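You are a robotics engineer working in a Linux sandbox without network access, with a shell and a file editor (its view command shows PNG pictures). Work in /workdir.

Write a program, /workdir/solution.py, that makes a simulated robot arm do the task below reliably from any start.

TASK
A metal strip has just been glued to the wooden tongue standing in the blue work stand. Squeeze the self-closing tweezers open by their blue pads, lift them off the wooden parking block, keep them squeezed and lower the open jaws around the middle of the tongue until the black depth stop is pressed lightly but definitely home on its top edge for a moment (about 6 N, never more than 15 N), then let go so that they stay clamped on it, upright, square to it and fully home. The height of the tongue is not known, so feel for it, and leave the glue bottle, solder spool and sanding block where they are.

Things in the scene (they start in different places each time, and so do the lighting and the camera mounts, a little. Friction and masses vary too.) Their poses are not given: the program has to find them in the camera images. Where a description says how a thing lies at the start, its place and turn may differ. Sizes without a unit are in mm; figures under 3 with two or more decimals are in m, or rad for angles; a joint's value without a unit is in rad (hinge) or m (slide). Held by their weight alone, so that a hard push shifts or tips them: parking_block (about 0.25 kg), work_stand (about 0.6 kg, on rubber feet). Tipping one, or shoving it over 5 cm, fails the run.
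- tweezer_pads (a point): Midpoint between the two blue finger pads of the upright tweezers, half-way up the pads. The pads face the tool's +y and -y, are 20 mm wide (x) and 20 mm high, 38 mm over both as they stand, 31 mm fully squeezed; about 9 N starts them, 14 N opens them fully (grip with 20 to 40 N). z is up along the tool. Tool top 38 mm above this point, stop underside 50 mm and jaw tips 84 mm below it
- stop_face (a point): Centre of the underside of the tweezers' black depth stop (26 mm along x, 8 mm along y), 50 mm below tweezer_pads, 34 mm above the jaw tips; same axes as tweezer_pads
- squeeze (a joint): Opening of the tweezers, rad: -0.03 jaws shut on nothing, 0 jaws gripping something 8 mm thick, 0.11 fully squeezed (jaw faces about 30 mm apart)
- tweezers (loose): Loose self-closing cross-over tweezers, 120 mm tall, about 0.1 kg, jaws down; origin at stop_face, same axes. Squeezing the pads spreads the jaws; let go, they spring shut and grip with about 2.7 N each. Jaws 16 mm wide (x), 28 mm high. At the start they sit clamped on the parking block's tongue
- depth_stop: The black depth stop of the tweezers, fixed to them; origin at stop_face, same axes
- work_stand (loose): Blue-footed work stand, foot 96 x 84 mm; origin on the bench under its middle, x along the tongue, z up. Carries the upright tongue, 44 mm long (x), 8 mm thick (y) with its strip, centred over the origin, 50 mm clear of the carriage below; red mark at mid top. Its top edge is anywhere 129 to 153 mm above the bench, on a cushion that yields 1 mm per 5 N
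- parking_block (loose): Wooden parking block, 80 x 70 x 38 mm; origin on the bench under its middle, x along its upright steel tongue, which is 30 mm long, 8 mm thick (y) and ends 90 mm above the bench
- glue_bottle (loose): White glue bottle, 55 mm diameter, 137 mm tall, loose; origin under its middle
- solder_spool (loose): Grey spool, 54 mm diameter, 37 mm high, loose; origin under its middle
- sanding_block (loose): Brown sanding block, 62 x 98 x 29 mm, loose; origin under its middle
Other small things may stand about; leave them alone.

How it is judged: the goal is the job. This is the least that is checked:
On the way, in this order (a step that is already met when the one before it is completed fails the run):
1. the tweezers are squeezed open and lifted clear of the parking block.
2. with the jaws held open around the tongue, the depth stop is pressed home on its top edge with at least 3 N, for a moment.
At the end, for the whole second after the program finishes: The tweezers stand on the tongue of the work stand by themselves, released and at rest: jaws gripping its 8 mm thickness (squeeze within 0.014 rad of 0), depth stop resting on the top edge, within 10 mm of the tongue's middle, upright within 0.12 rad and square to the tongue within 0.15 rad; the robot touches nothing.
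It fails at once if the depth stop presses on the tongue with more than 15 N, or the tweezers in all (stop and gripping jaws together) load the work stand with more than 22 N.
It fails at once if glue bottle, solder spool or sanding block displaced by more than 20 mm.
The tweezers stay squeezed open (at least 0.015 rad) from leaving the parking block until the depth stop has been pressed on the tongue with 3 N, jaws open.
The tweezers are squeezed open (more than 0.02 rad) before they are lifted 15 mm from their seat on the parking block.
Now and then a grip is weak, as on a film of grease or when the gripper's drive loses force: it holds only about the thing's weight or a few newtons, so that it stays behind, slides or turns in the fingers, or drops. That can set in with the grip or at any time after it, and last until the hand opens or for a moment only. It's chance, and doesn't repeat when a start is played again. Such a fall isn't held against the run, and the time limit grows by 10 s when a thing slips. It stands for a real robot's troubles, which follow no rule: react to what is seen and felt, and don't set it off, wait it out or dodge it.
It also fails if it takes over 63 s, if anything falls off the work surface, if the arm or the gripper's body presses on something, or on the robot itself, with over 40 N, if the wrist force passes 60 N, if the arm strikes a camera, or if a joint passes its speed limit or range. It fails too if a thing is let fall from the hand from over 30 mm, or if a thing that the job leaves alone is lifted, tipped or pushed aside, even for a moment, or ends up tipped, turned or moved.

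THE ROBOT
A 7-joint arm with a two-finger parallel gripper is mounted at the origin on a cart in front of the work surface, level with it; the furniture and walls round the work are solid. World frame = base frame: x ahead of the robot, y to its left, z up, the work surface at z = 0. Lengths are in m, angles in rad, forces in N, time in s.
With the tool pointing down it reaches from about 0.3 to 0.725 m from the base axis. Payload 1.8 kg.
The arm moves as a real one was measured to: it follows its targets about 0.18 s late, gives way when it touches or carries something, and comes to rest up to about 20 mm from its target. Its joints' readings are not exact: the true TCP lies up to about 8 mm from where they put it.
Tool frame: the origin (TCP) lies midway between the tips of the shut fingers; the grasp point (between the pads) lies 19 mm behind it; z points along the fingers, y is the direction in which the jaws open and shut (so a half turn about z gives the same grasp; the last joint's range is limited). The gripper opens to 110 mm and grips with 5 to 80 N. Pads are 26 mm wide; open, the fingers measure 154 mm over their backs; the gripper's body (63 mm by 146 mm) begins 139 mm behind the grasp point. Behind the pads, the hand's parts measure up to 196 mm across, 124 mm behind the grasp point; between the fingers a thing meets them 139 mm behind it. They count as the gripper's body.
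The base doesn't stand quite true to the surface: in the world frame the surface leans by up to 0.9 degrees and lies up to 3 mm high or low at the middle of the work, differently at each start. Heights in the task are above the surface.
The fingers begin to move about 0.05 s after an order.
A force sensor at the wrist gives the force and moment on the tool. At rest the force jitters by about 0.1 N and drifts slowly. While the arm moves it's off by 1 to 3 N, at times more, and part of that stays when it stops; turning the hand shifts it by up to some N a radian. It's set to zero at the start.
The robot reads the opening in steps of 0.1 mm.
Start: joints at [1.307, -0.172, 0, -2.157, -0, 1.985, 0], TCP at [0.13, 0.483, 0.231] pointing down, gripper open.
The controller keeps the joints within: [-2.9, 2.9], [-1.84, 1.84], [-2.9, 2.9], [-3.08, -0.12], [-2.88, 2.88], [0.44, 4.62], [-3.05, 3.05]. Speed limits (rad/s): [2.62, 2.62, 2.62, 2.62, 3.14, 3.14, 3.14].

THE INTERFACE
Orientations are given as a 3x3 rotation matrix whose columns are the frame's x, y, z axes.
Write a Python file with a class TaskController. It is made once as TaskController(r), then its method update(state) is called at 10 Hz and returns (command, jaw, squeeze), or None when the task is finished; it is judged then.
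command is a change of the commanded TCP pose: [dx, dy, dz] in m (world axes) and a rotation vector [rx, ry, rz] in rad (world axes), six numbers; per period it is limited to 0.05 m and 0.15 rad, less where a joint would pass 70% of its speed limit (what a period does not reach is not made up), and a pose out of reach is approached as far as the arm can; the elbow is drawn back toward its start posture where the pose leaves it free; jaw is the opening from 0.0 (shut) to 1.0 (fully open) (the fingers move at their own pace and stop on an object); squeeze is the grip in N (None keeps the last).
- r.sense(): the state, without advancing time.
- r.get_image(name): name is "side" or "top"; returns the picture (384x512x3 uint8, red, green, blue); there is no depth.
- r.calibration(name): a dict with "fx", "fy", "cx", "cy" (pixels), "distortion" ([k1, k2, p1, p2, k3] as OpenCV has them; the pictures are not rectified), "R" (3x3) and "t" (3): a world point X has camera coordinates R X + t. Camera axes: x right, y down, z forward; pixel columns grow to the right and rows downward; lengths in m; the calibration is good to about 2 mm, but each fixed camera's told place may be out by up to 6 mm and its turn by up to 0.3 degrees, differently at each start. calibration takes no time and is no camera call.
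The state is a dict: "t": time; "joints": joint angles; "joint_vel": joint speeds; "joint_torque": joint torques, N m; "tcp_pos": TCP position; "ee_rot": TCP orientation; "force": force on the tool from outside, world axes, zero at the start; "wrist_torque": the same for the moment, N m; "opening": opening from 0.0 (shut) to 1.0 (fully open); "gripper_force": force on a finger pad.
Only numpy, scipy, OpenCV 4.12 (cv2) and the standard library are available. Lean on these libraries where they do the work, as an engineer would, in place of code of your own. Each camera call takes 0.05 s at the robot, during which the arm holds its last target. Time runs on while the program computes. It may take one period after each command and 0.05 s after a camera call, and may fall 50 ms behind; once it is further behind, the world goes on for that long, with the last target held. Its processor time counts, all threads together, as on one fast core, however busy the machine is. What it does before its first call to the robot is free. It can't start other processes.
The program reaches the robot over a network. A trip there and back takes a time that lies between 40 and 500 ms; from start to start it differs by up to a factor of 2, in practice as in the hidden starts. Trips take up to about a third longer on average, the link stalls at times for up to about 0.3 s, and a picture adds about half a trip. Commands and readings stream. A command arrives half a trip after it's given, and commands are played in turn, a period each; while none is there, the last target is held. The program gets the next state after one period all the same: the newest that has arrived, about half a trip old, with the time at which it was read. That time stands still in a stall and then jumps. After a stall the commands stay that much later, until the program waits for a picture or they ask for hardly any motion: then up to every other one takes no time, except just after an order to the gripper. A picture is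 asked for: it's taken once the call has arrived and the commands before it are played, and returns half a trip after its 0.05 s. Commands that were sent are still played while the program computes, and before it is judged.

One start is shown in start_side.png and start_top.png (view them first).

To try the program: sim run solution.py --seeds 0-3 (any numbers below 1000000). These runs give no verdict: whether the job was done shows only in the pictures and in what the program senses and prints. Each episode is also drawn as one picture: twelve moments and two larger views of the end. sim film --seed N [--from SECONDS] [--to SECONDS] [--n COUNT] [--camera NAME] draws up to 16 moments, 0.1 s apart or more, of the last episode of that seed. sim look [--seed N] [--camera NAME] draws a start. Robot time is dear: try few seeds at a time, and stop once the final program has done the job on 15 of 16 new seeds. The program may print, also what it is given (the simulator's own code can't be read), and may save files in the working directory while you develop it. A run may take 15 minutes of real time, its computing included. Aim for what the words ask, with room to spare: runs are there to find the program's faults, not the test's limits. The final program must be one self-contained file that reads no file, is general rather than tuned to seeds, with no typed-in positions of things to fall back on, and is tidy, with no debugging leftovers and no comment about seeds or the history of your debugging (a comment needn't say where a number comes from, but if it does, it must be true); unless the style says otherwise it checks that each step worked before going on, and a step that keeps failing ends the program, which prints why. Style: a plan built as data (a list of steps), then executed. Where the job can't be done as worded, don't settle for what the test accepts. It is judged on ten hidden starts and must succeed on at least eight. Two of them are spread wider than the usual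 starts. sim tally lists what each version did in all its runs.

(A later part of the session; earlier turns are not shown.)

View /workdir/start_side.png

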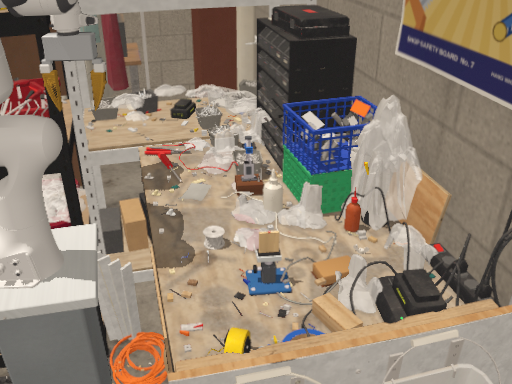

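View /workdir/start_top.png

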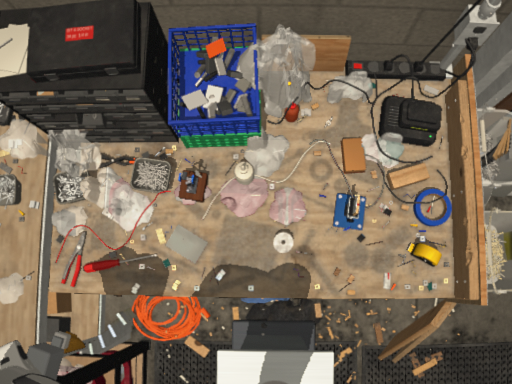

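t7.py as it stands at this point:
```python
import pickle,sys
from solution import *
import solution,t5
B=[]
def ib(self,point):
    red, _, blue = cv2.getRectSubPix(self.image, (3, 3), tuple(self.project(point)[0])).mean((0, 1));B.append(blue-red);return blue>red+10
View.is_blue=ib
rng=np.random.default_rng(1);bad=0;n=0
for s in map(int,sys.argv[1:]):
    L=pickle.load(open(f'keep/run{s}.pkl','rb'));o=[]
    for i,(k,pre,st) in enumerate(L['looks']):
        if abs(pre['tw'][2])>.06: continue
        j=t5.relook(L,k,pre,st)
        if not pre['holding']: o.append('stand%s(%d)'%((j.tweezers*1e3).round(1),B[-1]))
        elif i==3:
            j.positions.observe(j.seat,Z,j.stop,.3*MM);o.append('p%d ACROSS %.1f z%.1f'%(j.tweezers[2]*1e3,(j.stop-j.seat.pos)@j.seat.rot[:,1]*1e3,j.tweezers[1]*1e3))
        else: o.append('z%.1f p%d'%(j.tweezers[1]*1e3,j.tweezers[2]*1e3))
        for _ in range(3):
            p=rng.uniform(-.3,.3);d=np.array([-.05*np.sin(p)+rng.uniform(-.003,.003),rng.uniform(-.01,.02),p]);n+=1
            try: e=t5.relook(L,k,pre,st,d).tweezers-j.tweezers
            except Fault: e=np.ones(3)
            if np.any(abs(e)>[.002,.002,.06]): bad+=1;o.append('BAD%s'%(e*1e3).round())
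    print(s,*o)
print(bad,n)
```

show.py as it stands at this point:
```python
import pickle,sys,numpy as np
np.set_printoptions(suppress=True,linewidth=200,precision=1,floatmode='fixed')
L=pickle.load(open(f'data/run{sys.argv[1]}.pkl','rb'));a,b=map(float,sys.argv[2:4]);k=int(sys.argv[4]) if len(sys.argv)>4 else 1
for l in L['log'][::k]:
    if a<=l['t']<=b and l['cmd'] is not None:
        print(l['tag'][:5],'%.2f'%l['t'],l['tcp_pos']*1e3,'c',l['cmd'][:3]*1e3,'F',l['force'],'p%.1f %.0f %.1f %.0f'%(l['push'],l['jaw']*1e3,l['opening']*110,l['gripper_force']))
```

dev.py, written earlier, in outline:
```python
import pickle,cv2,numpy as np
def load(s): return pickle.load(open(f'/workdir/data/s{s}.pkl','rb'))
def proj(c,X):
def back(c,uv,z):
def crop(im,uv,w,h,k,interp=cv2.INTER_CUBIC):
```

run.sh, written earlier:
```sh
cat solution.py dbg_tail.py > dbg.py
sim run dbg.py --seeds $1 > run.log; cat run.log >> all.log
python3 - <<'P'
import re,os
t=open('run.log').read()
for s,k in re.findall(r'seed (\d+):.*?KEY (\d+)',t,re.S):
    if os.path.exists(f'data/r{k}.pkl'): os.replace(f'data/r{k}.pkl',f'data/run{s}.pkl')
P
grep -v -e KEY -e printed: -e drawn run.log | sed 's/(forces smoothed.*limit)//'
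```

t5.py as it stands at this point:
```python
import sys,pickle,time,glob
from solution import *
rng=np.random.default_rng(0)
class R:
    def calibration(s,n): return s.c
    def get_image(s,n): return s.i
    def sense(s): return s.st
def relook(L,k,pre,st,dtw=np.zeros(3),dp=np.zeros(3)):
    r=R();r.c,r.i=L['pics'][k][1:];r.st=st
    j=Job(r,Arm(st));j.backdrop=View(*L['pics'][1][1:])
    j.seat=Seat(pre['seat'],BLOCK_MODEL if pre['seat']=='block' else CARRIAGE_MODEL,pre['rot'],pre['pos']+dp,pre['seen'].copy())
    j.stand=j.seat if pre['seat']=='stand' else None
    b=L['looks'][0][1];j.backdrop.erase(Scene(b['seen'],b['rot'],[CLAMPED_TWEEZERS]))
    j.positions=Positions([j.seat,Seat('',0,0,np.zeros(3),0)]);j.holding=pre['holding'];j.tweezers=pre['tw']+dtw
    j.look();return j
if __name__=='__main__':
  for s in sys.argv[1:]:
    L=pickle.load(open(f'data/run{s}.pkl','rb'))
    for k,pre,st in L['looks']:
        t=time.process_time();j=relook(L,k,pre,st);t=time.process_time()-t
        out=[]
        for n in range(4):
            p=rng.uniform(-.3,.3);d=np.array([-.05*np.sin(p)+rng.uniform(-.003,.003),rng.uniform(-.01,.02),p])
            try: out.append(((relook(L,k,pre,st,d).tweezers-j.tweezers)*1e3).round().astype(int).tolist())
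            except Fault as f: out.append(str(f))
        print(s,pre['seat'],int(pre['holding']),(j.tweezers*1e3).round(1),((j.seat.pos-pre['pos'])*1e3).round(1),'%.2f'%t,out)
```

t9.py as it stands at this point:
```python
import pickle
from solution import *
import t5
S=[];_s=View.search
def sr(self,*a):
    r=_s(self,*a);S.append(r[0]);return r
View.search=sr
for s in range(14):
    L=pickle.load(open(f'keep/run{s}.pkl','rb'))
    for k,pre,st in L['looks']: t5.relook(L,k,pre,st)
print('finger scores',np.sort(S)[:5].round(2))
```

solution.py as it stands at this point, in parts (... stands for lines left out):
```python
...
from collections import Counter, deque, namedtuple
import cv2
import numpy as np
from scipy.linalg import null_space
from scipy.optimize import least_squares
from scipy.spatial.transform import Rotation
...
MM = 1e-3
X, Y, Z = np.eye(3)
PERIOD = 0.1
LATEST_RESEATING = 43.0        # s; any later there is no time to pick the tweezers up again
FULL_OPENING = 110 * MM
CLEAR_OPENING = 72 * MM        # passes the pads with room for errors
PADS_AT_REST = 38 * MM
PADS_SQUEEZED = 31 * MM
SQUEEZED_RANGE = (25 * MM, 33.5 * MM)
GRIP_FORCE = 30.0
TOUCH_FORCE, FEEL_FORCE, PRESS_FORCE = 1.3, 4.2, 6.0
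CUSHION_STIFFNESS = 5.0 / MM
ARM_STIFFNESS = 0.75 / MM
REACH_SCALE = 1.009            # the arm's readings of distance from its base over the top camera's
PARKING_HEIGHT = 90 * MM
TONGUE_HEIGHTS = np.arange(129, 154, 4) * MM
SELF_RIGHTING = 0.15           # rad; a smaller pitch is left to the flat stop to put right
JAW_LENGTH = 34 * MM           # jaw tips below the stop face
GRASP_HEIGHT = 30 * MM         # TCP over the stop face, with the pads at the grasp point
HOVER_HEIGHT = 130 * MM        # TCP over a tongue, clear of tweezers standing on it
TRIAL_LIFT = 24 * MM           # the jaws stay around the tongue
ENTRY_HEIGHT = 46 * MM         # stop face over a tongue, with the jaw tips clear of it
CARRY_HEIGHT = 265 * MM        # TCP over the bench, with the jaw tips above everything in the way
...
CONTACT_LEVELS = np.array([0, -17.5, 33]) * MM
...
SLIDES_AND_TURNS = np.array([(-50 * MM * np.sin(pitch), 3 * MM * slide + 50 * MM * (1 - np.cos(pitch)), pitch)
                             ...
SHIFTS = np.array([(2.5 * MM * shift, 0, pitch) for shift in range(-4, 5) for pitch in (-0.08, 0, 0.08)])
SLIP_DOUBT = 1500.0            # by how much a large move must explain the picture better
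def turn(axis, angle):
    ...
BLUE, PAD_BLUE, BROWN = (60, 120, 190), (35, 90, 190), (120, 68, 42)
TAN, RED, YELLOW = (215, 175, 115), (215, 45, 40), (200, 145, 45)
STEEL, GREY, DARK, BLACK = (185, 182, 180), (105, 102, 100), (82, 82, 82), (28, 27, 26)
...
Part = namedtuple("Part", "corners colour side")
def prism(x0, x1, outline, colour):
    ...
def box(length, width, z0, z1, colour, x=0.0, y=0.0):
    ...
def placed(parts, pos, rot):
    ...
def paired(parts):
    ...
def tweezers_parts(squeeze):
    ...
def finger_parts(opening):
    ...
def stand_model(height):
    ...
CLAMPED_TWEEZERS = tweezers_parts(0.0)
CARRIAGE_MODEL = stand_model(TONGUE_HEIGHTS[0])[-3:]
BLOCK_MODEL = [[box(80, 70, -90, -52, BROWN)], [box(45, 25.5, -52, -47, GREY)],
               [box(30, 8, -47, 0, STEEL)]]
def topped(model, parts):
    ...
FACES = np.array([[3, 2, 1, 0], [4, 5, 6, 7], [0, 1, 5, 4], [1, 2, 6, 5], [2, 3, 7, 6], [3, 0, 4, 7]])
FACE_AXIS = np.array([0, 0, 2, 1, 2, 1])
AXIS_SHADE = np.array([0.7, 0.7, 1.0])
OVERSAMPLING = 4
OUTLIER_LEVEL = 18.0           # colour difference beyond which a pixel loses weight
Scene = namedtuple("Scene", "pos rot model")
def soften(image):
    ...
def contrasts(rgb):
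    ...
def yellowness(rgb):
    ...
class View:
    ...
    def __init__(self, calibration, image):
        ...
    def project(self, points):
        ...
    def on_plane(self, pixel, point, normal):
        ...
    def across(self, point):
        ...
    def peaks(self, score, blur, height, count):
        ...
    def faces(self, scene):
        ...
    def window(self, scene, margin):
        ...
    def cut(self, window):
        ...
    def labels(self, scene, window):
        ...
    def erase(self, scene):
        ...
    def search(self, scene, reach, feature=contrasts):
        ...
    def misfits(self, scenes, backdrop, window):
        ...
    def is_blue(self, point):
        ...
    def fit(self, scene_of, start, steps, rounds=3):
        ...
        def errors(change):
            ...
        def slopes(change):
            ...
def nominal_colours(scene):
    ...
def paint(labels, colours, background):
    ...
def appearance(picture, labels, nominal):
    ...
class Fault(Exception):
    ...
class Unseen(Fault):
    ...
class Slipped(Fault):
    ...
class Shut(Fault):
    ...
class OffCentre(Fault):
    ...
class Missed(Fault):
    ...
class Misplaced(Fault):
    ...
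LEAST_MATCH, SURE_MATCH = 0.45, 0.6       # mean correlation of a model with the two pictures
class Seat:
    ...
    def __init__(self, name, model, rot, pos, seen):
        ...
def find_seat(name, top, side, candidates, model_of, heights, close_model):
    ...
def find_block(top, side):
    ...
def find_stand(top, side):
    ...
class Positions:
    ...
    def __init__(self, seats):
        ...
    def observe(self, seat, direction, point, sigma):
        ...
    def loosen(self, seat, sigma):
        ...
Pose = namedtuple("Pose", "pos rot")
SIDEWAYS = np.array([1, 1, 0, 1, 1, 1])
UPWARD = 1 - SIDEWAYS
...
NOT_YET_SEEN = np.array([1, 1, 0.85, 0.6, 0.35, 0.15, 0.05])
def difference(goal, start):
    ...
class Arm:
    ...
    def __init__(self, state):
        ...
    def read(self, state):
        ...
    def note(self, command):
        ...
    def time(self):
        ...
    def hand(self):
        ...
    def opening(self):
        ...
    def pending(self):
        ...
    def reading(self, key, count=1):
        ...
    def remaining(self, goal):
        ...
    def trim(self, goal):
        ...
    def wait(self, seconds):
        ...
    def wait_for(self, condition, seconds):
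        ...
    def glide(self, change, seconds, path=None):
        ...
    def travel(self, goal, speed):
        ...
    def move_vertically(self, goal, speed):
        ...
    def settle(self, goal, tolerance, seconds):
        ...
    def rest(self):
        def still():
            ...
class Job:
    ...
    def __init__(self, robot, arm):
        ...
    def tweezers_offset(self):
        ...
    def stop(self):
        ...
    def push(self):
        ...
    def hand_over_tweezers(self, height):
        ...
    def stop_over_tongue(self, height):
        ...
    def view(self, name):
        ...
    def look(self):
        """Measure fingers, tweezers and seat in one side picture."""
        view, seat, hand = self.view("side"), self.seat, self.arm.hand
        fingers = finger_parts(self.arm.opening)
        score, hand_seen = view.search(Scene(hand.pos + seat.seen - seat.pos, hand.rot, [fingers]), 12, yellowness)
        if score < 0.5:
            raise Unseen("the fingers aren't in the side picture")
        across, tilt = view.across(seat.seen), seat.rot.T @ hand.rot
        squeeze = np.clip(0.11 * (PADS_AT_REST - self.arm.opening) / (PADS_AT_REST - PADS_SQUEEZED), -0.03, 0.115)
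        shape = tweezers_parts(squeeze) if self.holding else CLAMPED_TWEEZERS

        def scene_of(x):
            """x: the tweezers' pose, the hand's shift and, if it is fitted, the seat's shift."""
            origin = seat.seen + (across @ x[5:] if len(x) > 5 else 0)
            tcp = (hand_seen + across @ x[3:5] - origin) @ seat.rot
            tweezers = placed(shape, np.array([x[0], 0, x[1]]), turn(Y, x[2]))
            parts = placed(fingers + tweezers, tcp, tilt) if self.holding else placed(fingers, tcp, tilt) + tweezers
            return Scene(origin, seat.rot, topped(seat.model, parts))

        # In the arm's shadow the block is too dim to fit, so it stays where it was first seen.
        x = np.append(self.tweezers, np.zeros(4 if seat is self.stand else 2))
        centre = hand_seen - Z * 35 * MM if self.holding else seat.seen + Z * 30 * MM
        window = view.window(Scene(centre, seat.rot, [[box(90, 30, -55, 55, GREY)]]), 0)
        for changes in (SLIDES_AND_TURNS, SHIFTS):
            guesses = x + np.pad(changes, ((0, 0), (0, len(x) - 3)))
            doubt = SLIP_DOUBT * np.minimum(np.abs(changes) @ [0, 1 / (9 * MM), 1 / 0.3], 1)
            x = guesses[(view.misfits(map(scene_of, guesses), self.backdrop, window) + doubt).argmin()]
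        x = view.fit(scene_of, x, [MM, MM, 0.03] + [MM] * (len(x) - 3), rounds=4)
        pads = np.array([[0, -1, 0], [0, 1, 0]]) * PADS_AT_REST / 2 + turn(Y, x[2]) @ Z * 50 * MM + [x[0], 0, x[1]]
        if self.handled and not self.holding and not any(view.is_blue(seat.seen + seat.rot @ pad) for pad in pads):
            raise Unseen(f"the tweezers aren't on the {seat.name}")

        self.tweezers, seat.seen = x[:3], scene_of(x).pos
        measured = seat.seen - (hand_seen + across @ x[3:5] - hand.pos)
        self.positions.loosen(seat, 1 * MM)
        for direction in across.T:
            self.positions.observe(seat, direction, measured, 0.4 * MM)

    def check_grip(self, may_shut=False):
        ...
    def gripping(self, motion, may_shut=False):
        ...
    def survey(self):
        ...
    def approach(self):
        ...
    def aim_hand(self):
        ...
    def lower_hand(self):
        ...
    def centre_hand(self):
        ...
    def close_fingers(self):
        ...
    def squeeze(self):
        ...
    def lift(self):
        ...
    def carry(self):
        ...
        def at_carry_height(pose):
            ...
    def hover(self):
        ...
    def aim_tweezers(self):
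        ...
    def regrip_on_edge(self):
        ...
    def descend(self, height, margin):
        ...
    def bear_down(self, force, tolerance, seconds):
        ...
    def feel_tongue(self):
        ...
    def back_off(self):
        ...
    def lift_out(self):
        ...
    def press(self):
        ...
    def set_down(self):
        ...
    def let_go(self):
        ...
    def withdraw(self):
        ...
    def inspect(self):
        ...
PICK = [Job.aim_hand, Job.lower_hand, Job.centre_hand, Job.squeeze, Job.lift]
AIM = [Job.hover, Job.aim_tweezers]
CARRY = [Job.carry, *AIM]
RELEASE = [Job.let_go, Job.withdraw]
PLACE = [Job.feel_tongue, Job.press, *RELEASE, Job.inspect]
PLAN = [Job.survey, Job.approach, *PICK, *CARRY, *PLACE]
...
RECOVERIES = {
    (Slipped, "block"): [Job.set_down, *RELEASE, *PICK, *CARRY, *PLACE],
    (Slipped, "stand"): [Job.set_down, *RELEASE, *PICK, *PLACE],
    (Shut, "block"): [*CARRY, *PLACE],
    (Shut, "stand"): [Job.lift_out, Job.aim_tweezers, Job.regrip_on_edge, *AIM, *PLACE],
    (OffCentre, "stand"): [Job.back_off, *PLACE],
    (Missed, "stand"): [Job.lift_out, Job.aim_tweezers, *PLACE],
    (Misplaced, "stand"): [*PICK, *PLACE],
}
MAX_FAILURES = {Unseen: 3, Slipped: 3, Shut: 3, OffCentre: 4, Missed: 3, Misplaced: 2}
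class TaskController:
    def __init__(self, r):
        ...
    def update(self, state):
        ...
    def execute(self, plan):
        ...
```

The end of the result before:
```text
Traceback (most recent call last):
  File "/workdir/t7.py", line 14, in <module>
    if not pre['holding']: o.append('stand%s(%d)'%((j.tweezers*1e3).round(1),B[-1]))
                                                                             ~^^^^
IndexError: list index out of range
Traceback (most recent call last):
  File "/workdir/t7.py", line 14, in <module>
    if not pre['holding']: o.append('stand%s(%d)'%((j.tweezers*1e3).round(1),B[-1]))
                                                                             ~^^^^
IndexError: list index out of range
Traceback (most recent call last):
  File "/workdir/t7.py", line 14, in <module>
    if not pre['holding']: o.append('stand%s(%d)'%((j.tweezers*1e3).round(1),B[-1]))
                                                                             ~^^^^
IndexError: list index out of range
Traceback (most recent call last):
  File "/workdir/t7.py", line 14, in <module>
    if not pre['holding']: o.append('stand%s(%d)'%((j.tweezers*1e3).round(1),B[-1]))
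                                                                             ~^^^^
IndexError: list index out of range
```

```bash
cd /workdir; sed -i "s/j.holding=pre\['holding'\];/j.holding=pre['holding'];j.handled=True;/" t5.py; export OMP_NUM_THREADS=1; python3 t7.py 0 1 2 3 4 >a.txt & python3 t7.py 5 6 7 8 9 >b.txt & python3 t7.py 10 11 12 13 >c.txt & python3 t7.py 206 207 301 303 306 >d.txt; wait; cat a.txt b.txt c.txt d.txt
```

```text
0 stand[2.4 0.8 1.2](65) z-28.3 p11 z-28.3 p15 p20 ACROSS -2.4 z-28.5 stand[ 0.7 -0.5 36.9](69)
1 stand[-0.9 -0.6 12.2](70) z-27.8 p26 p20 ACROSS 4.1 z-26.4 z-26.9 p10 stand[-3.   1.4  6.7](66)
2 stand[ 0.5  0.3 -2.6](77) z-29.4 p-4 z-29.7 p7 p-3 ACROSS 2.7 z-30.2 z-30.6 p4 z-30.9 p-1 stand[-0.6 -0.1 10.9](80)
3 stand[ -1.7   0.2 -14. ](57) z-32.3 p-15 z-30.6 p-3 p-2 ACROSS 3.3 z-31.0 z-30.9 p-4 stand[  0.6  -0.6 -21.5](55)
4 stand[ 0.2  0.8 10. ](34) z-28.4 p30 z-26.2 p10 p13 ACROSS -1.4 z-28.0 stand[ 1.   1.2 26.3](39)
0 84
5 stand[1.1 0.2 1.8](51) z-29.6 p8 z-27.6 p-14 p-9 ACROSS 5.6 z-27.7 z-28.7 p-15 stand[  1.9  -0.9 -16.8](46)
6 stand[-0.9  0.1  4.1](71) z-28.6 p9 z-28.2 p2 p16 ACROSS -1.3 z-29.6 stand[ 0.3 -0.2 21.9](66)
7 stand[-0.1 -0.2 -8.5](45) z-28.4 p7 z-26.8 p14 p2 ACROSS 3.0 z-27.2 z-27.7 p-9 stand[ 1.9 -0.9 -8.6](66)
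8 stand[0.1 0.7 6.1](16) z-29.0 p5 z-28.2 p18 p21 ACROSS -2.3 z-29.4 stand[-0.4  0.5  5.5](16)
9 stand[ 0.4  0.1 -6.8](29) z-30.5 p21 z-28.4 p6 p23 ACROSS 3.7 z-29.2 z-29.3 p17 stand[ 0.8  0.  13.7](29)
0 84
10 stand[ 3.4 -0.3 -7.2](49) z-27.8 p29 z-27.7 p31 p19 ACROSS 2.3 z-28.7 z-29.3 p22 stand[ 2.1  0.2 15.8](19)
11 stand[ 0.3  0.2 -9.4](53) z-31.3 p-11 z-33.2 p12 p0 ACROSS -0.9 z-32.5 z-32.5 p-11 stand[ -0.1   0.8 -29.2](51) stand[-0.4  0.4 -5.7](51)
12 stand[ 0.3  0.4 -9.7](61) z-28.4 p29 z-27.0 p-18 p-17 ACROSS 5.5 z-27.7 z-27.9 p-33 stand[ -1.8  -0.5 -13. ](63) stand[-1.8 -0.1  6.8](63)
13 stand[ 1.   0.3 11.9](70) z-27.6 p29 z-27.2 p2 p13 ACROSS 4.5 z-27.4 z-27.6 p5 stand[0.7 0.2 7.9](68) stand[ 0.7  0.4 26.2](63)
0 81
206 stand[  2.2   0.3 -17.8](45) z-30.3 p32 z-30.0 p0 p1 ACROSS -8.6 z-31.5
207 stand[ 0.4 -1.2 16.5](54) z-30.1 p58 z-29.7 p31 p53 ACROSS -3.3 z-30.7 stand[  1.3  -1.5 -10.9](56)
301 stand[-0.9 -0.5 11.7](70) z-47.8 p45 stand[-1.7  0.4 20.7](76) p19 ACROSS 27.7 z-32.4 z-31.2 p13 z-32.1 p26 stand[ 2.8  0.1 12.5](64)
303 stand[ -1.4   0.  -19.5](57) z-31.5 p-26 z-35.5 p0 p0 ACROSS 74.4 z-35.5 z-33.1 p-20 z-32.9 p-6 stand[ 0.7 -0.4 -7.5](55)
306 stand[-1.1  0.3  4.4](71) z-6.2 p19 z-5.3 p-22 p4 ACROSS -0.3 z-7.3 stand[ 0.4 -0.3 18. ](68)
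0 84
```

```bash
cd /workdir; cat > t11.py <<'E'
import pickle
from solution import *
import t5
F=[];_f=View.fit
def f(s,so,*a,**k):
    x=_f(s,so,*a,**k);F.append((s,so(x)));return x
View.fit=f
T=[]
for s,i in((206,2),(206,3),(207,3),(6,3),(5,3)):
    L=pickle.load(open(f'keep/run{s}.pkl','rb'));k,pre,st=L['looks'][i];j=t5.relook(L,k,pre,st);v,sc=F[-1]
    print(s,(j.stop-pre['pos'])*1e3,(j.seat.pos-pre['pos'])*1e3,st['force'])
    w=v.window(sc,6);lab=v.labels(sc,w);m=paint(lab,*appearance(v.cut(w),lab,nominal_colours(sc)))
    raw=L['pics'][k][2][w[0][1]:w[1][1],w[0][0]:w[1][0]]
    T.append(np.vstack([raw[-60:],m.clip(0,255).astype(np.uint8)[-60:]])[...,::-1])
cv2.imwrite('c.png',cv2.resize(np.hstack(T),None,fx=9,fy=9,interpolation=0))
E
python3 t11.py; python3 show.py 206 25.5 29 | tr -s ' '
```

View /workdir/c.png

```text
206 [-6.19128128  2.11943207 58.52278606] [ 1.74102515 -0.44777733 -0.73775719] [ 0.4877068   0.30696343 -1.08144159]
206 [-0.40399924  0.17682812 -4.56061419] [ 0.91341912 -0.10273189 -0.0244543 ] [-0.4693863   0.06266628  2.76633024]
207 [-0.14081336  0.00764541 -2.31969201] [ 0.32881687 -0.19506768 -0.44111604] [-1.80778011 -0.93486696  2.86584193]
6 [-0.04842018  0.07308557 -1.04746599] [-0.02597575 -0.10355206 -0.30403572] [ 0.34311171 -2.57571237  1.89452616]
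5 [ 0.29693354 -0.03098879  4.8304446 ] [0.72336792 0.18023402 0.55976066] [ 1.26181762 -0.64940358  1.21984521]
feel_ 25.57 [435.9 162.6 169.8] c [ 0.0 0.0 -0.6] F [ 0.6 0.3 -1.0] p-0.2 0 28.9 30
feel_ 25.67 [435.9 162.6 169.1] c [ 0.0 0.0 -0.6] F [ 0.7 0.4 -1.3] p-0.4 0 28.9 30
feel_ 25.77 [435.9 162.6 168.5] c [ 0.0 -0.0 -0.6] F [ 0.6 0.4 -0.8] p0.0 0 28.9 30
feel_ 25.77 [435.9 162.6 168.5] c [ 0.0 0.0 -0.0] F [ 0.6 0.4 -0.8] p0.0 0 28.9 30
feel_ 25.98 [435.9 162.6 167.4] c [-0.0 -0.0 -0.6] F [ 0.1 0.1 -0.9] p-0.0 0 28.9 30
feel_ 26.07 [435.9 162.6 166.9] c [-0.0 0.0 -0.6] F [ 0.5 0.4 -0.9] p-0.0 0 28.9 30
feel_ 26.18 [435.9 162.6 166.3] c [ 0.0 0.0 -0.6] F [ 0.5 0.3 -0.8] p0.1 0 28.9 30
feel_ 26.27 [435.9 162.6 165.9] c [ 0.0 0.0 -0.6] F [ 0.3 0.5 -0.9] p-0.1 0 28.9 30
feel_ 26.37 [435.9 162.6 165.6] c [-0.0 0.0 -0.6] F [ 0.3 0.6 -1.0] p-0.0 0 28.9 30
feel_ 26.48 [436.0 162.6 165.2] c [-0.0 0.0 -0.6] F [ 0.6 0.4 -0.9] p-0.0 0 28.9 30
feel_ 26.57 [436.0 162.6 164.7] c [-0.0 0.0 -0.6] F [ 0.7 0.4 -0.9] p-0.0 0 28.9 30
feel_ 26.63 [435.9 162.7 164.3] c [ 0.0 -0.0 -0.6] F [ 0.6 0.4 -0.9] p-0.0 0 28.9 30
feel_ 26.63 [435.9 162.7 164.3] c [ 0.0 -0.0 -0.0] F [ 0.6 0.4 -0.9] p-0.0 0 28.9 30
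feel_ 26.88 [436.0 162.7 162.8] c [-0.0 0.0 -0.6] F [ 0.5 0.6 -0.5] p0.4 0 28.9 30
feel_ 26.98 [436.0 162.6 162.1] c [-0.0 0.0 -0.6] F [ 0.4 0.1 -0.6] p0.4 0 28.9 30
feel_ 27.07 [436.0 162.7 161.6] c [-0.0 0.0 -0.6] F [ 0.4 0.3 -0.9] p0.0 0 28.9 30
feel_ 27.18 [435.9 162.6 161.1] c [ 0.0 0.0 -0.6] F [ 0.3 0.2 -0.9] p-0.0 0 28.9 30
feel_ 27.26 [435.9 162.6 160.8] c [ 0.0 0.0 -0.6] F [ 0.3 0.1 -0.9] p0.0 0 28.9 30
feel_ 27.38 [436.0 162.6 160.4] c [-0.0 0.0 -0.6] F [ 0.4 0.3 -0.7] p0.2 0 28.9 30
feel_ 27.48 [436.0 162.6 159.9] c [-0.0 -0.0 -0.6] F [ 0.5 0.4 -0.7] p0.2 0 28.9 30
feel_ 27.57 [436.1 162.6 159.6] c [-0.0 0.0 -0.6] F [0.1 0.3 0.1] p1.0 0 28.9 30
feel_ 27.68 [436.1 162.6 159.6] c [-0.0 0.0 -0.6] F [0.2 0.5 0.1] p1.0 0 28.9 30
feel_ 27.77 [436.1 162.6 159.5] c [-0.0 -0.0 -0.4] F [0.1 0.4 0.7] p1.5 0 28.9 30
feel_ 27.87 [436.2 162.7 159.4] c [-0.0 -0.0 -0.3] F [-0.1 0.1 1.0] p1.8 0 28.9 30
feel_ 27.98 [436.2 162.7 159.3] c [-0.0 -0.0 -0.4] F [-0.2 0.2 1.1] p1.9 0 28.9 30
feel_ 28.07 [436.2 162.6 159.2] c [-0.0 -0.0 -0.2] F [-0.1 0.1 1.5] p2.4 0 28.9 30
feel_ 28.16 [436.3 162.7 159.1] c [-0.0 -0.0 -0.3] F [-0.2 -0.0 1.7] p2.6 0 28.9 30
feel_ 28.28 [436.3 162.7 159.1] c [-0.0 -0.0 -0.1] F [-0.3 -0.0 2.1] p2.9 0 28.9 30
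feel_ 28.38 [436.3 162.7 159.0] c [-0.0 -0.0 -0.2] F [-0.4 -0.0 2.2] p3.0 0 28.9 30
feel_ 28.48 [436.3 162.7 159.0] c [-0.0 -0.0 -0.0] F [-0.4 0.0 2.7] p3.5 0 28.9 30
back_ 28.57 [436.3 162.7 158.9] c [0.0 0.0 2.0] F [-0.3 -0.0 2.6] p3.6 0 28.9 30
back_ 29.00 [436.3 162.7 158.9] c [0.0 0.0 2.0] F [-0.4 -0.0 2.9] p3.7 0 28.9 30
```

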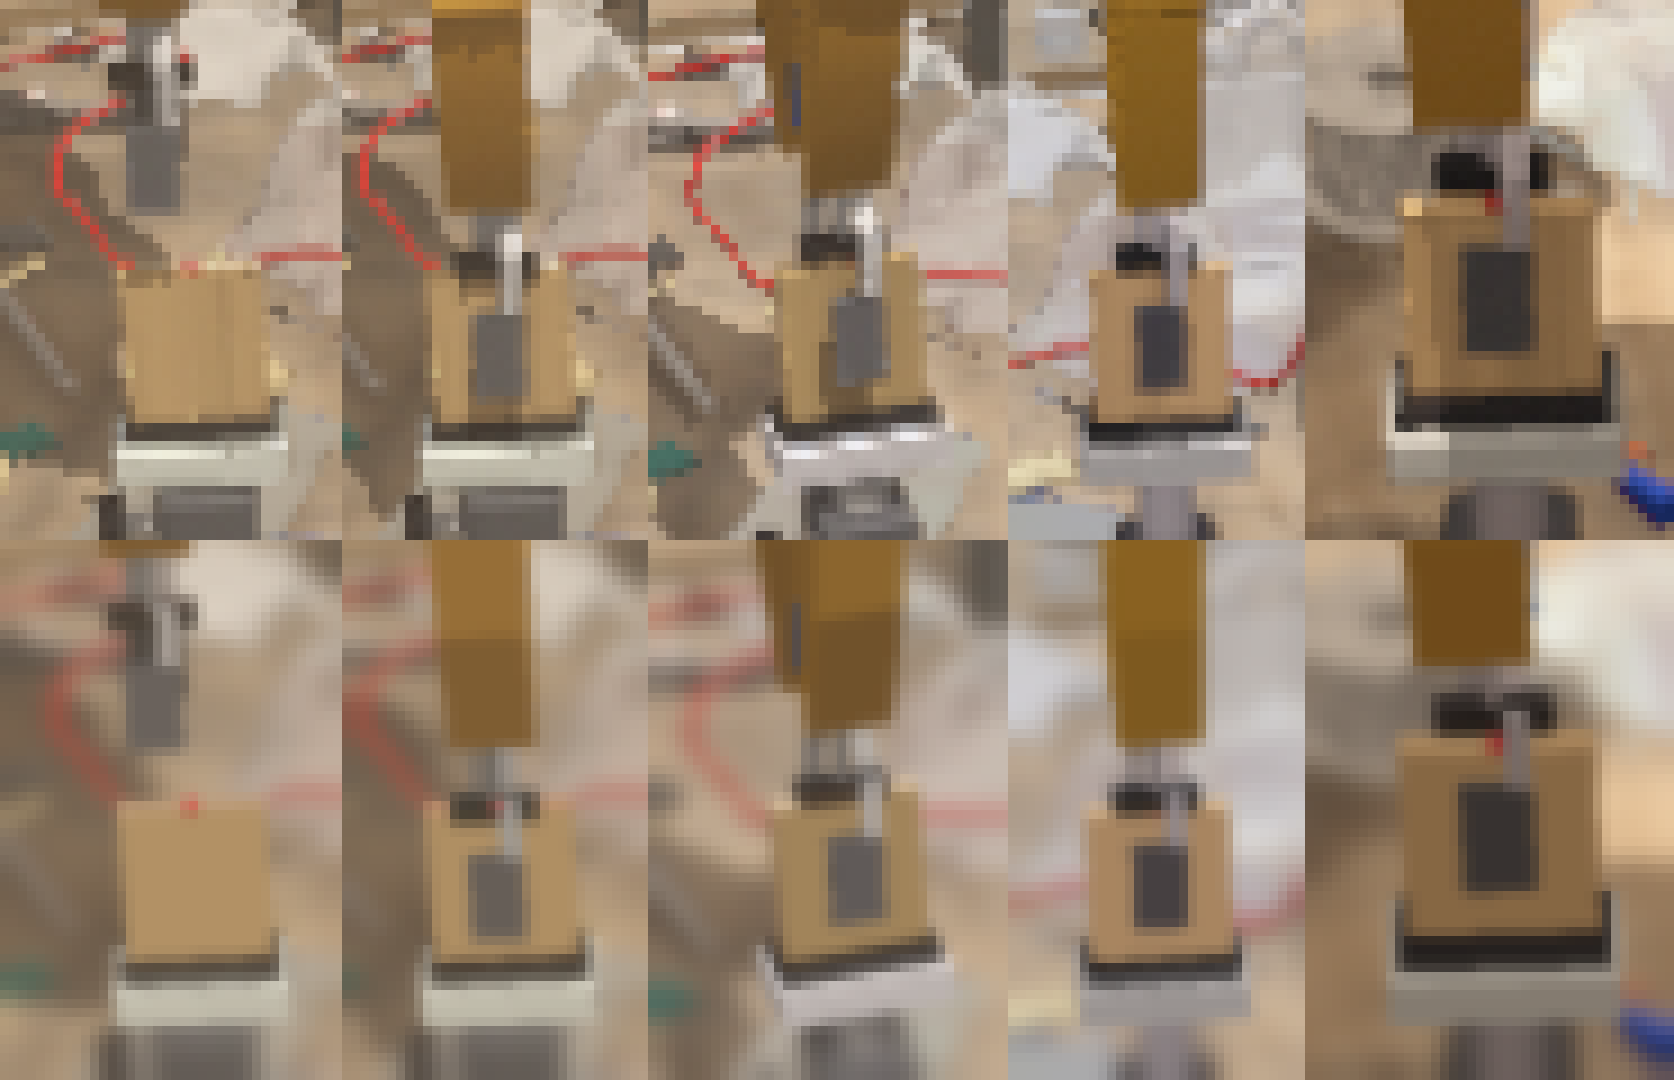

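```bash
cd /workdir; python3 - <<'E'
s=open('solution.py').read()
def rep(a,b):
    global s
    assert s.count(a)==1,(a,s.count(a)); s=s.replace(a,b)
rep('''        self.tweezers, seat.seen = x[:3], scene_of(x).pos
''','''        # A small change in the hand is more likely a cast shadow than a slip, so it is averaged.
        steady = self.holding and np.all(np.abs(x[:3] - self.tweezers) < [2.5 * MM, 2.5 * MM, 0.12])
        self.tweezers = (x[:3] + self.tweezers) / 2 if steady else x[:3]
        seat.seen = scene_of(x).pos
''')
open('solution.py','w').write(s)
E
sim run solution.py --seeds 206-207 | grep -v -e printed: -e drawn | sed 's/(forces smoothed.*limit)//'; bash run.sh 0 inj.py | grep -v look;  bash run.sh 3 inj.py | grep -v look
```

```text
seed 206: ran (41.58 s, 1.88 s of it while the program computed)
  peaks : {'wrist_N': 8.72, 'joint_speed': 0.26}
    block at (0.572, -0.122), 90 mm high, turned 0.37 rad, match 0.80
    stand at (0.429, 0.165), 133 mm high, turned -0.17 rad, match 0.72
    pads felt -5.3 mm from the middle of the hand
    28.9 s, recovering from feel_tongue: touched down -0.4 mm along and -7.0 mm across the tongue, pitch +0.00 rad
    touched down -0.1 mm along and +0.5 mm across the tongue, pitch +0.01 rad
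    pressed home with 5.9 N
    the tweezers stand +0.2 mm from the middle, stop -1.6 mm over the edge, pitch -0.01 rad
    done after 40.2 s
seed 207: ran (33.77 s, 1.77 s of it while the program computed)
  peaks : {'wrist_N': 8.38, 'joint_speed': 0.26}
    block at (0.431, -0.110), 90 mm high, turned -0.21 rad, match 0.67
    stand at (0.428, 0.164), 143 mm high, turned 0.08 rad, match 0.69
    pads felt -2.8 mm from the middle of the hand
    touched down -0.9 mm along and -2.0 mm across the tongue, pitch +0.03 rad
    pressed home with 5.9 N
    the tweezers stand -0.5 mm from the middle, stop -1.3 mm over the edge, pitch +0.03 rad
    done after 32.4 s
2 run
seed 0: ran (47.63 s, 1.89 s of it while the program computed)
  peaks : {'wrist_N': 8.18, 'joint_speed': 0.31}
    block at (0.500, -0.235), 90 mm high, turned 0.23 rad, match 0.81
    stand at (0.517, 0.116), 131 mm high, turned -0.50 rad, match 0.65
      MODE ('miss', 9)
    pads felt -6.8 mm from the middle of the hand
    31.8 s, recovering from feel_tongue: came down -1.4 mm along and +5.9 mm across the tongue, pitch +0.02 rad, not on the stop
    touched down +0.2 mm along and +1.3 mm across the tongue, pitch +0.02 rad
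    pressed home with 6.0 N
    the tweezers stand -0.4 mm from the middle, stop -0.6 mm over the edge, pitch +0.01 rad
    done after 46.2 s
       survey 0.0, approach 1.5, aim_hand 5.8, lower_hand 6.2, centre_hand 8.5, squeeze 11.8, lift 12.9, carry 14.3, hover 19.1, aim_tweezers 20.7, err 22.4, feel_tongue 23.4, lift_out 31.6, aim_tweezers 33.9, feel_tongue 35.4, press 40.5, let_go 42.4, withdraw 43.6, inspect 45.7, end 46.2
1 run
seed 3: ran (42.62 s, 1.62 s of it while the program computed)
  peaks : {'wrist_N': 8.8, 'joint_speed': 0.25}
    block at (0.426, 0.055), 90 mm high, turned -0.33 rad, match 0.77
    stand at (0.410, -0.132), 144 mm high, turned 0.08 rad, match 0.72
      MODE ('weak', 'carry')
    pads felt +2.3 mm from the middle of the hand
      weak on 15.475
    19.8 s, recovering from feel_tongue: the fingers have given way and the jaws have shut
      weak off 25.825
    touched down +0.2 mm along and -0.3 mm across the tongue, pitch -0.02 rad
    pressed home with 6.0 N
    the tweezers stand +0.5 mm from the middle, stop -0.5 mm over the edge, pitch -0.01 rad
    done after 41.2 s
       survey 0.0, approach 1.0, aim_hand 4.5, lower_hand 4.9, centre_hand 7.2, squeeze 10.4, lift 11.2, carry 12.6, hover 16.6, aim_tweezers 18.1, lift_out 19.8, aim_tweezers 21.7, regrip_on_edge 23.2, hover 26.9, aim_tweezers 28.3, feel_tongue 29.7, press 35.6, let_go 37.6, withdraw 38.8, inspect 40.8, end 41.2
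1 run
```

```bash
cd /workdir; sim run solution.py --seeds 400-407 | tee f2.log | grep -v -e printed: -e drawn | sed 's/(forces smoothed.*limit)//'
```

```text
seed 400: ran (34.48 s, 1.41 s of it while the program computed)
  peaks : {'wrist_N': 8.03, 'joint_speed': 0.16}
    block at (0.496, 0.292), 90 mm high, turned -0.15 rad, match 0.81
    stand at (0.584, -0.155), 129 mm high, turned -0.12 rad, match 0.63
    pads felt -5.1 mm from the middle of the hand
    touched down -0.3 mm along and -1.0 mm across the tongue, pitch -0.01 rad
    pressed home with 5.7 N
    the tweezers stand -0.3 mm from the middle, stop -2.0 mm over the edge, pitch +0.00 rad
    done after 33.1 s
seed 401: ran (39.36 s, 1.61 s of it while the program computed)
  peaks : {'wrist_N': 8.1, 'joint_speed': 0.21}
    block at (0.511, -0.101), 90 mm high, turned 0.33 rad, match 0.83
    stand at (0.616, 0.115), 136 mm high, turned 0.38 rad, match 0.61
    pads felt -4.4 mm from the middle of the hand
    26.3 s, recovering from feel_tongue: touched down +2.3 mm along and +3.9 mm across the tongue, pitch +0.02 rad
    touched down +3.3 mm along and -0.6 mm across the tongue, pitch +0.02 rad
    pressed home with 5.9 N
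    the tweezers stand +4.1 mm from the middle, stop +0.2 mm over the edge, pitch +0.01 rad
    done after 37.9 s
seed 402: ran (33.7 s, 1.59 s of it while the program computed)
  peaks : {'wrist_N': 8.6, 'joint_speed': 0.17}
    block at (0.461, 0.180), 90 mm high, turned 0.23 rad, match 0.78
    stand at (0.605, -0.131), 150 mm high, turned -0.19 rad, match 0.78
    pads felt -5.1 mm from the middle of the hand
    touched down -1.4 mm along and +0.7 mm across the tongue, pitch -0.00 rad
    pressed home with 5.7 N
    the tweezers stand -1.5 mm from the middle, stop +0.1 mm over the edge, pitch +0.01 rad
    done after 32.3 s
seed 403: ran (33.5 s, 1.48 s of it while the program computed)
  peaks : {'wrist_N': 8.07, 'joint_speed': 0.15}
    block at (0.520, 0.237), 90 mm high, turned 0.37 rad, match 0.78
    stand at (0.607, -0.115), 148 mm high, turned 0.39 rad, match 0.72
    pads felt -1.6 mm from the middle of the hand
    touched down -0.5 mm along and -0.5 mm across the tongue, pitch +0.01 rad
    pressed home with 5.7 N
    the tweezers stand +0.0 mm from the middle, stop -0.4 mm over the edge, pitch +0.03 rad
    done after 32.1 s
seed 404: ran (36.69 s, 1.45 s of it while the program computed)
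  peaks : {'wrist_N': 8.37, 'joint_speed': 0.28}
    block at (0.515, -0.299), 90 mm high, turned -0.03 rad, match 0.78
    stand at (0.446, 0.238), 145 mm high, turned 0.05 rad, match 0.74
    pads felt -6.8 mm from the middle of the hand
    touched down -0.0 mm along and -1.2 mm across the tongue, pitch -0.00 rad
    pressed home with 6.0 N
    the tweezers stand +0.5 mm from the middle, stop +0.6 mm over the edge, pitch -0.00 rad
    done after 35.3 s
seed 405: ran (34.93 s, 2.88 s of it while the program computed)
  peaks : {'wrist_N': 8.39, 'joint_speed': 0.21}
    block at (0.596, 0.147), 90 mm high, turned 0.08 rad, match 0.53
    stand at (0.505, -0.152), 137 mm high, turned 0.38 rad, match 0.75
    pads felt +3.7 mm from the middle of the hand
    touched down -0.7 mm along and -1.4 mm across the tongue, pitch -0.00 rad
    pressed home with 5.9 N
    the tweezers stand +0.3 mm from the middle, stop -0.2 mm over the edge, pitch -0.01 rad
    done after 33.5 s
seed 406: ran (35.35 s, 2.38 s of it while the program computed)
  peaks : {'wrist_N': 8.14, 'joint_speed': 0.24}
    block at (0.535, -0.110), 90 mm high, turned 0.37 rad, match 0.83
    stand at (0.509, 0.175), 140 mm high, turned 0.00 rad, match 0.74
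    pads felt -5.6 mm from the middle of the hand
    touched down +0.0 mm along and +1.3 mm across the tongue, pitch +0.02 rad
    pressed home with 5.6 N
    the tweezers stand -0.5 mm from the middle, stop -0.2 mm over the edge, pitch +0.02 rad
    done after 33.9 s
seed 407: ran (36.63 s, 1.48 s of it while the program computed)
  peaks : {'wrist_N': 8.53, 'joint_speed': 0.22}
    block at (0.541, -0.131), 90 mm high, turned 0.34 rad, match 0.85
    stand at (0.455, 0.233), 144 mm high, turned -0.00 rad, match 0.73
    pads felt -5.6 mm from the middle of the hand
    touched down -0.6 mm along and -1.7 mm across the tongue, pitch +0.02 rad
    pressed home with 5.8 N
    the tweezers stand -0.4 mm from the middle, stop +0.2 mm over the edge, pitch +0.01 rad
    done after 35.2 s
8 run
```

```bash
cd /workdir; sim run solution.py --seeds 408-415 | tee f3.log | grep -v -e printed: -e drawn | sed 's/(forces smoothed.*limit)//'; sim tally; python3 - <<'E'
import cv2,glob,re,numpy as np,pickle
from dev import proj,load
t=open('f2.log').read()+open('f3.log').read();T=[];c=load(0)['side'][0]
for s,x,y in re.findall(r'seed (\d+): ran.*?stand at \(([-\d.]+), ([-\d.]+)\)',t,re.S):
    i=cv2.imread(glob.glob(f'pics/film_*_{s}.png')[-1])[675:,600:]
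    u,v=(proj(c,[float(x),float(y),.13])[0]*600/512).astype(int)
    k=cv2.resize(i[v-70:v+70,u-45:u+45],None,fx=2.7,fy=2.7,interpolation=cv2.INTER_CUBIC);cv2.putText(k,s,(3,20),0,.7,(0,255,255),2);T.append(k)
cv2.imwrite('c.png',np.vstack([np.hstack(T[:8]),np.hstack(T[8:])]))
E
```

View /workdir/c.png

```text
seed 408: ran (32.87 s, 1.57 s of it while the program computed)
  peaks : {'wrist_N': 8.21, 'joint_speed': 0.33}
    block at (0.435, -0.063), 90 mm high, turned 0.14 rad, match 0.79
    stand at (0.511, 0.092), 135 mm high, turned -0.51 rad, match 0.68
    pads felt +1.3 mm from the middle of the hand
    touched down +0.3 mm along and -1.4 mm across the tongue, pitch -0.00 rad
    pressed home with 5.8 N
    the tweezers stand +0.1 mm from the middle, stop -0.5 mm over the edge, pitch +0.01 rad
    done after 31.5 s
seed 409: ran (34.82 s, 2.63 s of it while the program computed)
  peaks : {'wrist_N': 8.25, 'joint_speed': 0.23}
    block at (0.500, -0.232), 90 mm high, turned 0.48 rad, match 0.78
    stand at (0.521, 0.053), 142 mm high, turned 0.37 rad, match 0.59
    pads felt -2.9 mm from the middle of the hand
    touched down +0.6 mm along and +0.8 mm across the tongue, pitch -0.00 rad
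    pressed home with 5.8 N
    the tweezers stand +1.0 mm from the middle, stop +0.0 mm over the edge, pitch +0.00 rad
    done after 33.4 s
seed 410: ran (35.05 s, 1.25 s of it while the program computed)
  peaks : {'wrist_N': 8.03, 'joint_speed': 0.27}
    block at (0.578, -0.236), 90 mm high, turned -0.10 rad, match 0.79
    stand at (0.563, 0.239), 133 mm high, turned -0.06 rad, match 0.64
    pads felt -10.8 mm from the middle of the hand
    touched down +0.5 mm along and +1.5 mm across the tongue, pitch -0.00 rad
    pressed home with 5.8 N
    the tweezers stand +0.9 mm from the middle, stop -0.3 mm over the edge, pitch -0.02 rad
    done after 33.6 s
seed 411: ran (33.71 s, 2.14 s of it while the program computed)
  peaks : {'wrist_N': 8.62, 'joint_speed': 0.16}
    block at (0.441, 0.191), 90 mm high, turned 0.47 rad, match 0.79
    stand at (0.517, -0.179), 149 mm high, turned 0.25 rad, match 0.76
    pads felt -5.2 mm from the middle of the hand
    touched down +0.1 mm along and +0.7 mm across the tongue, pitch -0.01 rad
    pressed home with 5.9 N
    the tweezers stand +0.2 mm from the middle, stop +0.4 mm over the edge, pitch -0.01 rad
    done after 32.3 s
seed 412: ran (34.26 s, 1.52 s of it while the program computed)
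  peaks : {'wrist_N': 8.05, 'joint_speed': 0.24}
    block at (0.494, -0.057), 90 mm high, turned -0.48 rad, match 0.83
    stand at (0.535, 0.236), 150 mm high, turned -0.40 rad, match 0.72
    pads felt -6.2 mm from the middle of the hand
    touched down +0.6 mm along and -0.4 mm across the tongue, pitch -0.00 rad
    pressed home with 5.8 N
    the tweezers stand +0.2 mm from the middle, stop -0.2 mm over the edge, pitch +0.00 rad
    done after 32.9 s
seed 413: ran (33.56 s, 1.43 s of it while the program computed)
  peaks : {'wrist_N': 8.31, 'joint_speed': 0.22}
    block at (0.569, -0.100), 90 mm high, turned -0.31 rad, match 0.80
    stand at (0.503, 0.077), 153 mm high, turned -0.43 rad, match 0.74
    pads felt -10.0 mm from the middle of the hand
    touched down -0.5 mm along and +1.3 mm across the tongue, pitch +0.00 rad
    pressed home with 5.9 N
    the tweezers stand -0.9 mm from the middle, stop +0.1 mm over the edge, pitch +0.00 rad
    done after 32.2 s
seed 414: ran (34.7 s, 1.36 s of it while the program computed)
  peaks : {'wrist_N': 7.99, 'joint_speed': 0.28}
    block at (0.432, -0.189), 90 mm high, turned 0.08 rad, match 0.83
    stand at (0.557, 0.199), 146 mm high, turned 0.01 rad, match 0.67
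    pads felt -3.7 mm from the middle of the hand
    touched down +0.2 mm along and +1.3 mm across the tongue, pitch +0.01 rad
    pressed home with 5.6 N
    the tweezers stand -0.2 mm from the middle, stop -0.0 mm over the edge, pitch +0.00 rad
    done after 33.3 s
seed 415: ran (34.8 s, 1.66 s of it while the program computed)
  peaks : {'wrist_N': 8.5, 'joint_speed': 0.24}
    block at (0.499, -0.209), 90 mm high, turned 0.39 rad, match 0.84
    stand at (0.465, 0.089), 131 mm high, turned 0.05 rad, match 0.73
    pads felt -3.7 mm from the middle of the hand
    touched down -0.4 mm along and -2.2 mm across the tongue, pitch -0.00 rad
    pressed home with 6.1 N
    the tweezers stand -0.0 mm from the middle, stop -0.3 mm over the edge, pitch +0.01 rad
    done after 33.4 s
8 run
version 1, probe.py: 2 runs, on seeds 0-1; peak wrist force 0 N, highest fall 0 mm, largest shift of a thing to be left alone 0 mm
version 2, probe.py: 64 runs, on seeds 0-23,100-139; peak wrist force 0 N, highest fall 0 mm, largest shift of a thing to be left alone 0 mm
version 3, exp1.py: 1 runs, on seeds 1; peak wrist force 4 N, highest fall 0 mm, largest shift of a thing to be left alone 0 mm
version 4, dbg.py: 3 runs, on seeds 0-2; peak wrist force 8 N, highest fall 0 mm, largest shift of a thing to be left alone 0 mm
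version 5, dbg.py: 8 runs, on seeds 3-10; peak wrist force 8 N, highest fall 0 mm, largest shift of a thing to be left alone 0 mm
version 6, dbg.py: 3 runs, on seeds 11-13; peak wrist force 9 N, highest fall 0 mm, largest shift of a thing to be left alone 0 mm
version 7, dbg.py: 7 runs, on seeds 0-6; peak wrist force 9 N, highest fall 1 mm, largest shift of a thing to be left alone 0 mm
version 8, dbg.py: 4 runs, on seeds 0-2,5; peak wrist force 8 N, highest fall 0 mm, largest shift of a thing to be left alone 0 mm
version 9, solution.py: 8 runs, on seeds 200-207; peak wrist force 8 N, highest fall 0 mm, largest shift of a thing to be left alone 0 mm
version 10, dbg.py: 2 runs, on seeds 206-207; peak wrist force 6 N, highest fall 0 mm, largest shift of a thing to be left alone 0 mm
version 11, solution.py as it stands: 18 runs, on seeds 206-207,400-415; peak wrist force 9 N, highest fall 0 mm, largest shift of a thing to be left alone 0 mm
version 12, dbg.py: 2 runs, on seeds 0,3; peak wrist force 9 N, highest fall 1 mm, largest shift of a thing to be left alone 0 mm
```

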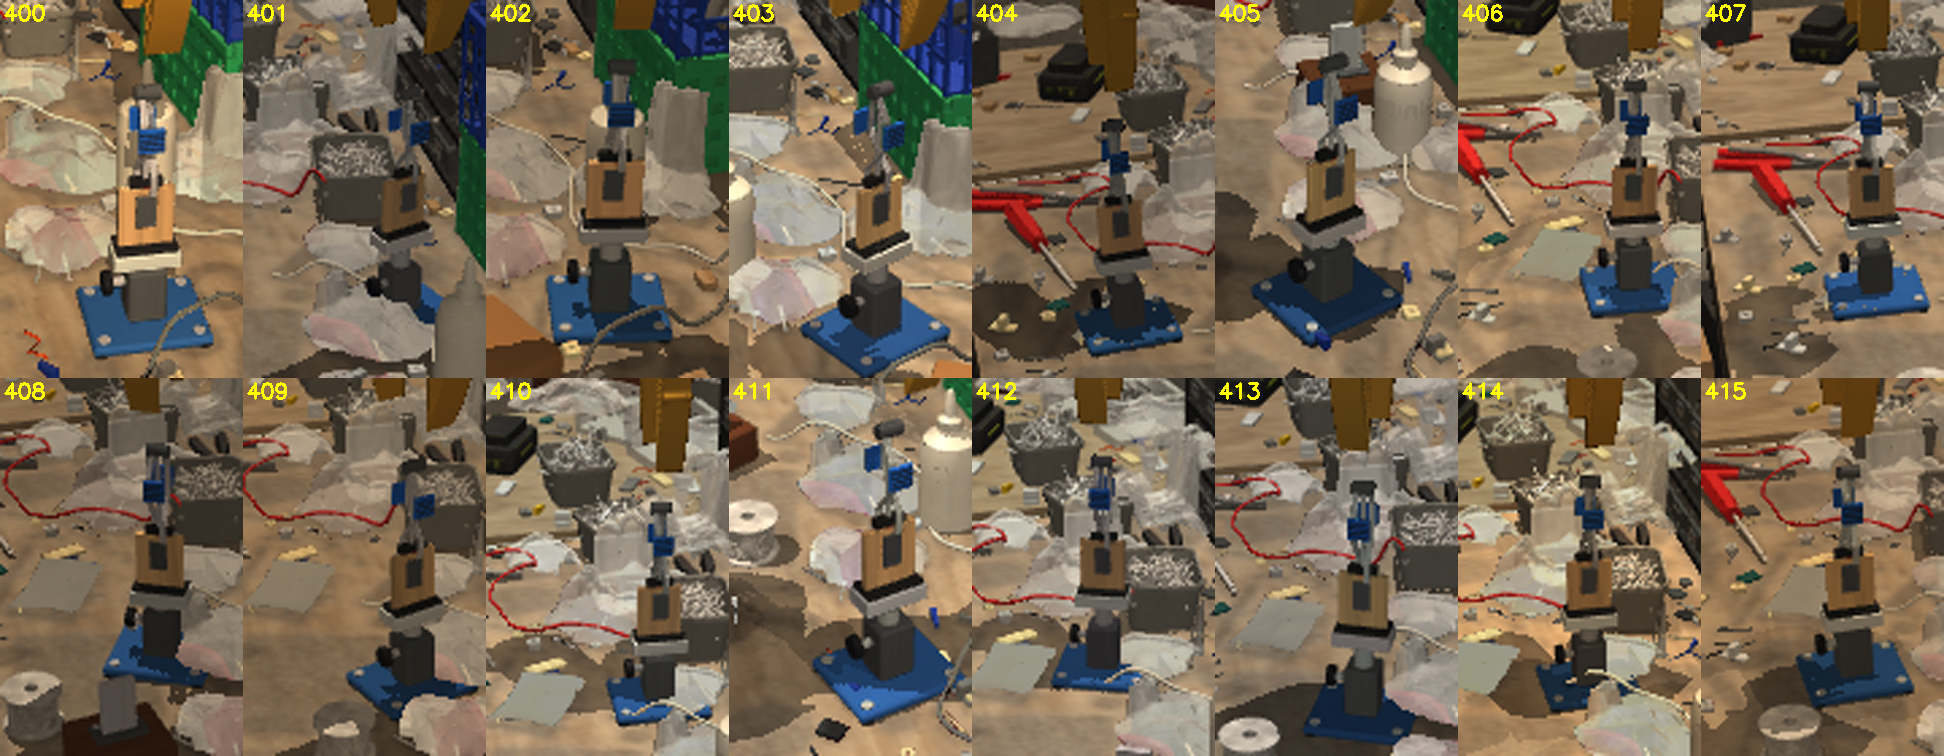

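```bash
cd /workdir && sim tally | tail -60; python -m py_compile solution.py && wc -l solution.py
```

```text
version 1, probe.py: 2 runs, on seeds 0-1; peak wrist force 0 N, highest fall 0 mm, largest shift of a thing to be left alone 0 mm
version 2, probe.py: 64 runs, on seeds 0-23,100-139; peak wrist force 0 N, highest fall 0 mm, largest shift of a thing to be left alone 0 mm
version 3, exp1.py: 1 runs, on seeds 1; peak wrist force 4 N, highest fall 0 mm, largest shift of a thing to be left alone 0 mm
version 4, dbg.py: 3 runs, on seeds 0-2; peak wrist force 8 N, highest fall 0 mm, largest shift of a thing to be left alone 0 mm
version 5, dbg.py: 8 runs, on seeds 3-10; peak wrist force 8 N, highest fall 0 mm, largest shift of a thing to be left alone 0 mm
version 6, dbg.py: 3 runs, on seeds 11-13; peak wrist force 9 N, highest fall 0 mm, largest shift of a thing to be left alone 0 mm
version 7, dbg.py: 7 runs, on seeds 0-6; peak wrist force 9 N, highest fall 1 mm, largest shift of a thing to be left alone 0 mm
version 8, dbg.py: 4 runs, on seeds 0-2,5; peak wrist force 8 N, highest fall 0 mm, largest shift of a thing to be left alone 0 mm
version 9, solution.py: 8 runs, on seeds 200-207; peak wrist force 8 N, highest fall 0 mm, largest shift of a thing to be left alone 0 mm
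version 10, dbg.py: 2 runs, on seeds 206-207; peak wrist force 6 N, highest fall 0 mm, largest shift of a thing to be left alone 0 mm
version 11, solution.py as it stands: 18 runs, on seeds 206-207,400-415; peak wrist force 9 N, highest fall 0 mm, largest shift of a thing to be left alone 0 mm
version 12, dbg.py: 2 runs, on seeds 0,3; peak wrist force 9 N, highest fall 1 mm, largest shift of a thing to be left alone 0 mm
929 solution.py
```

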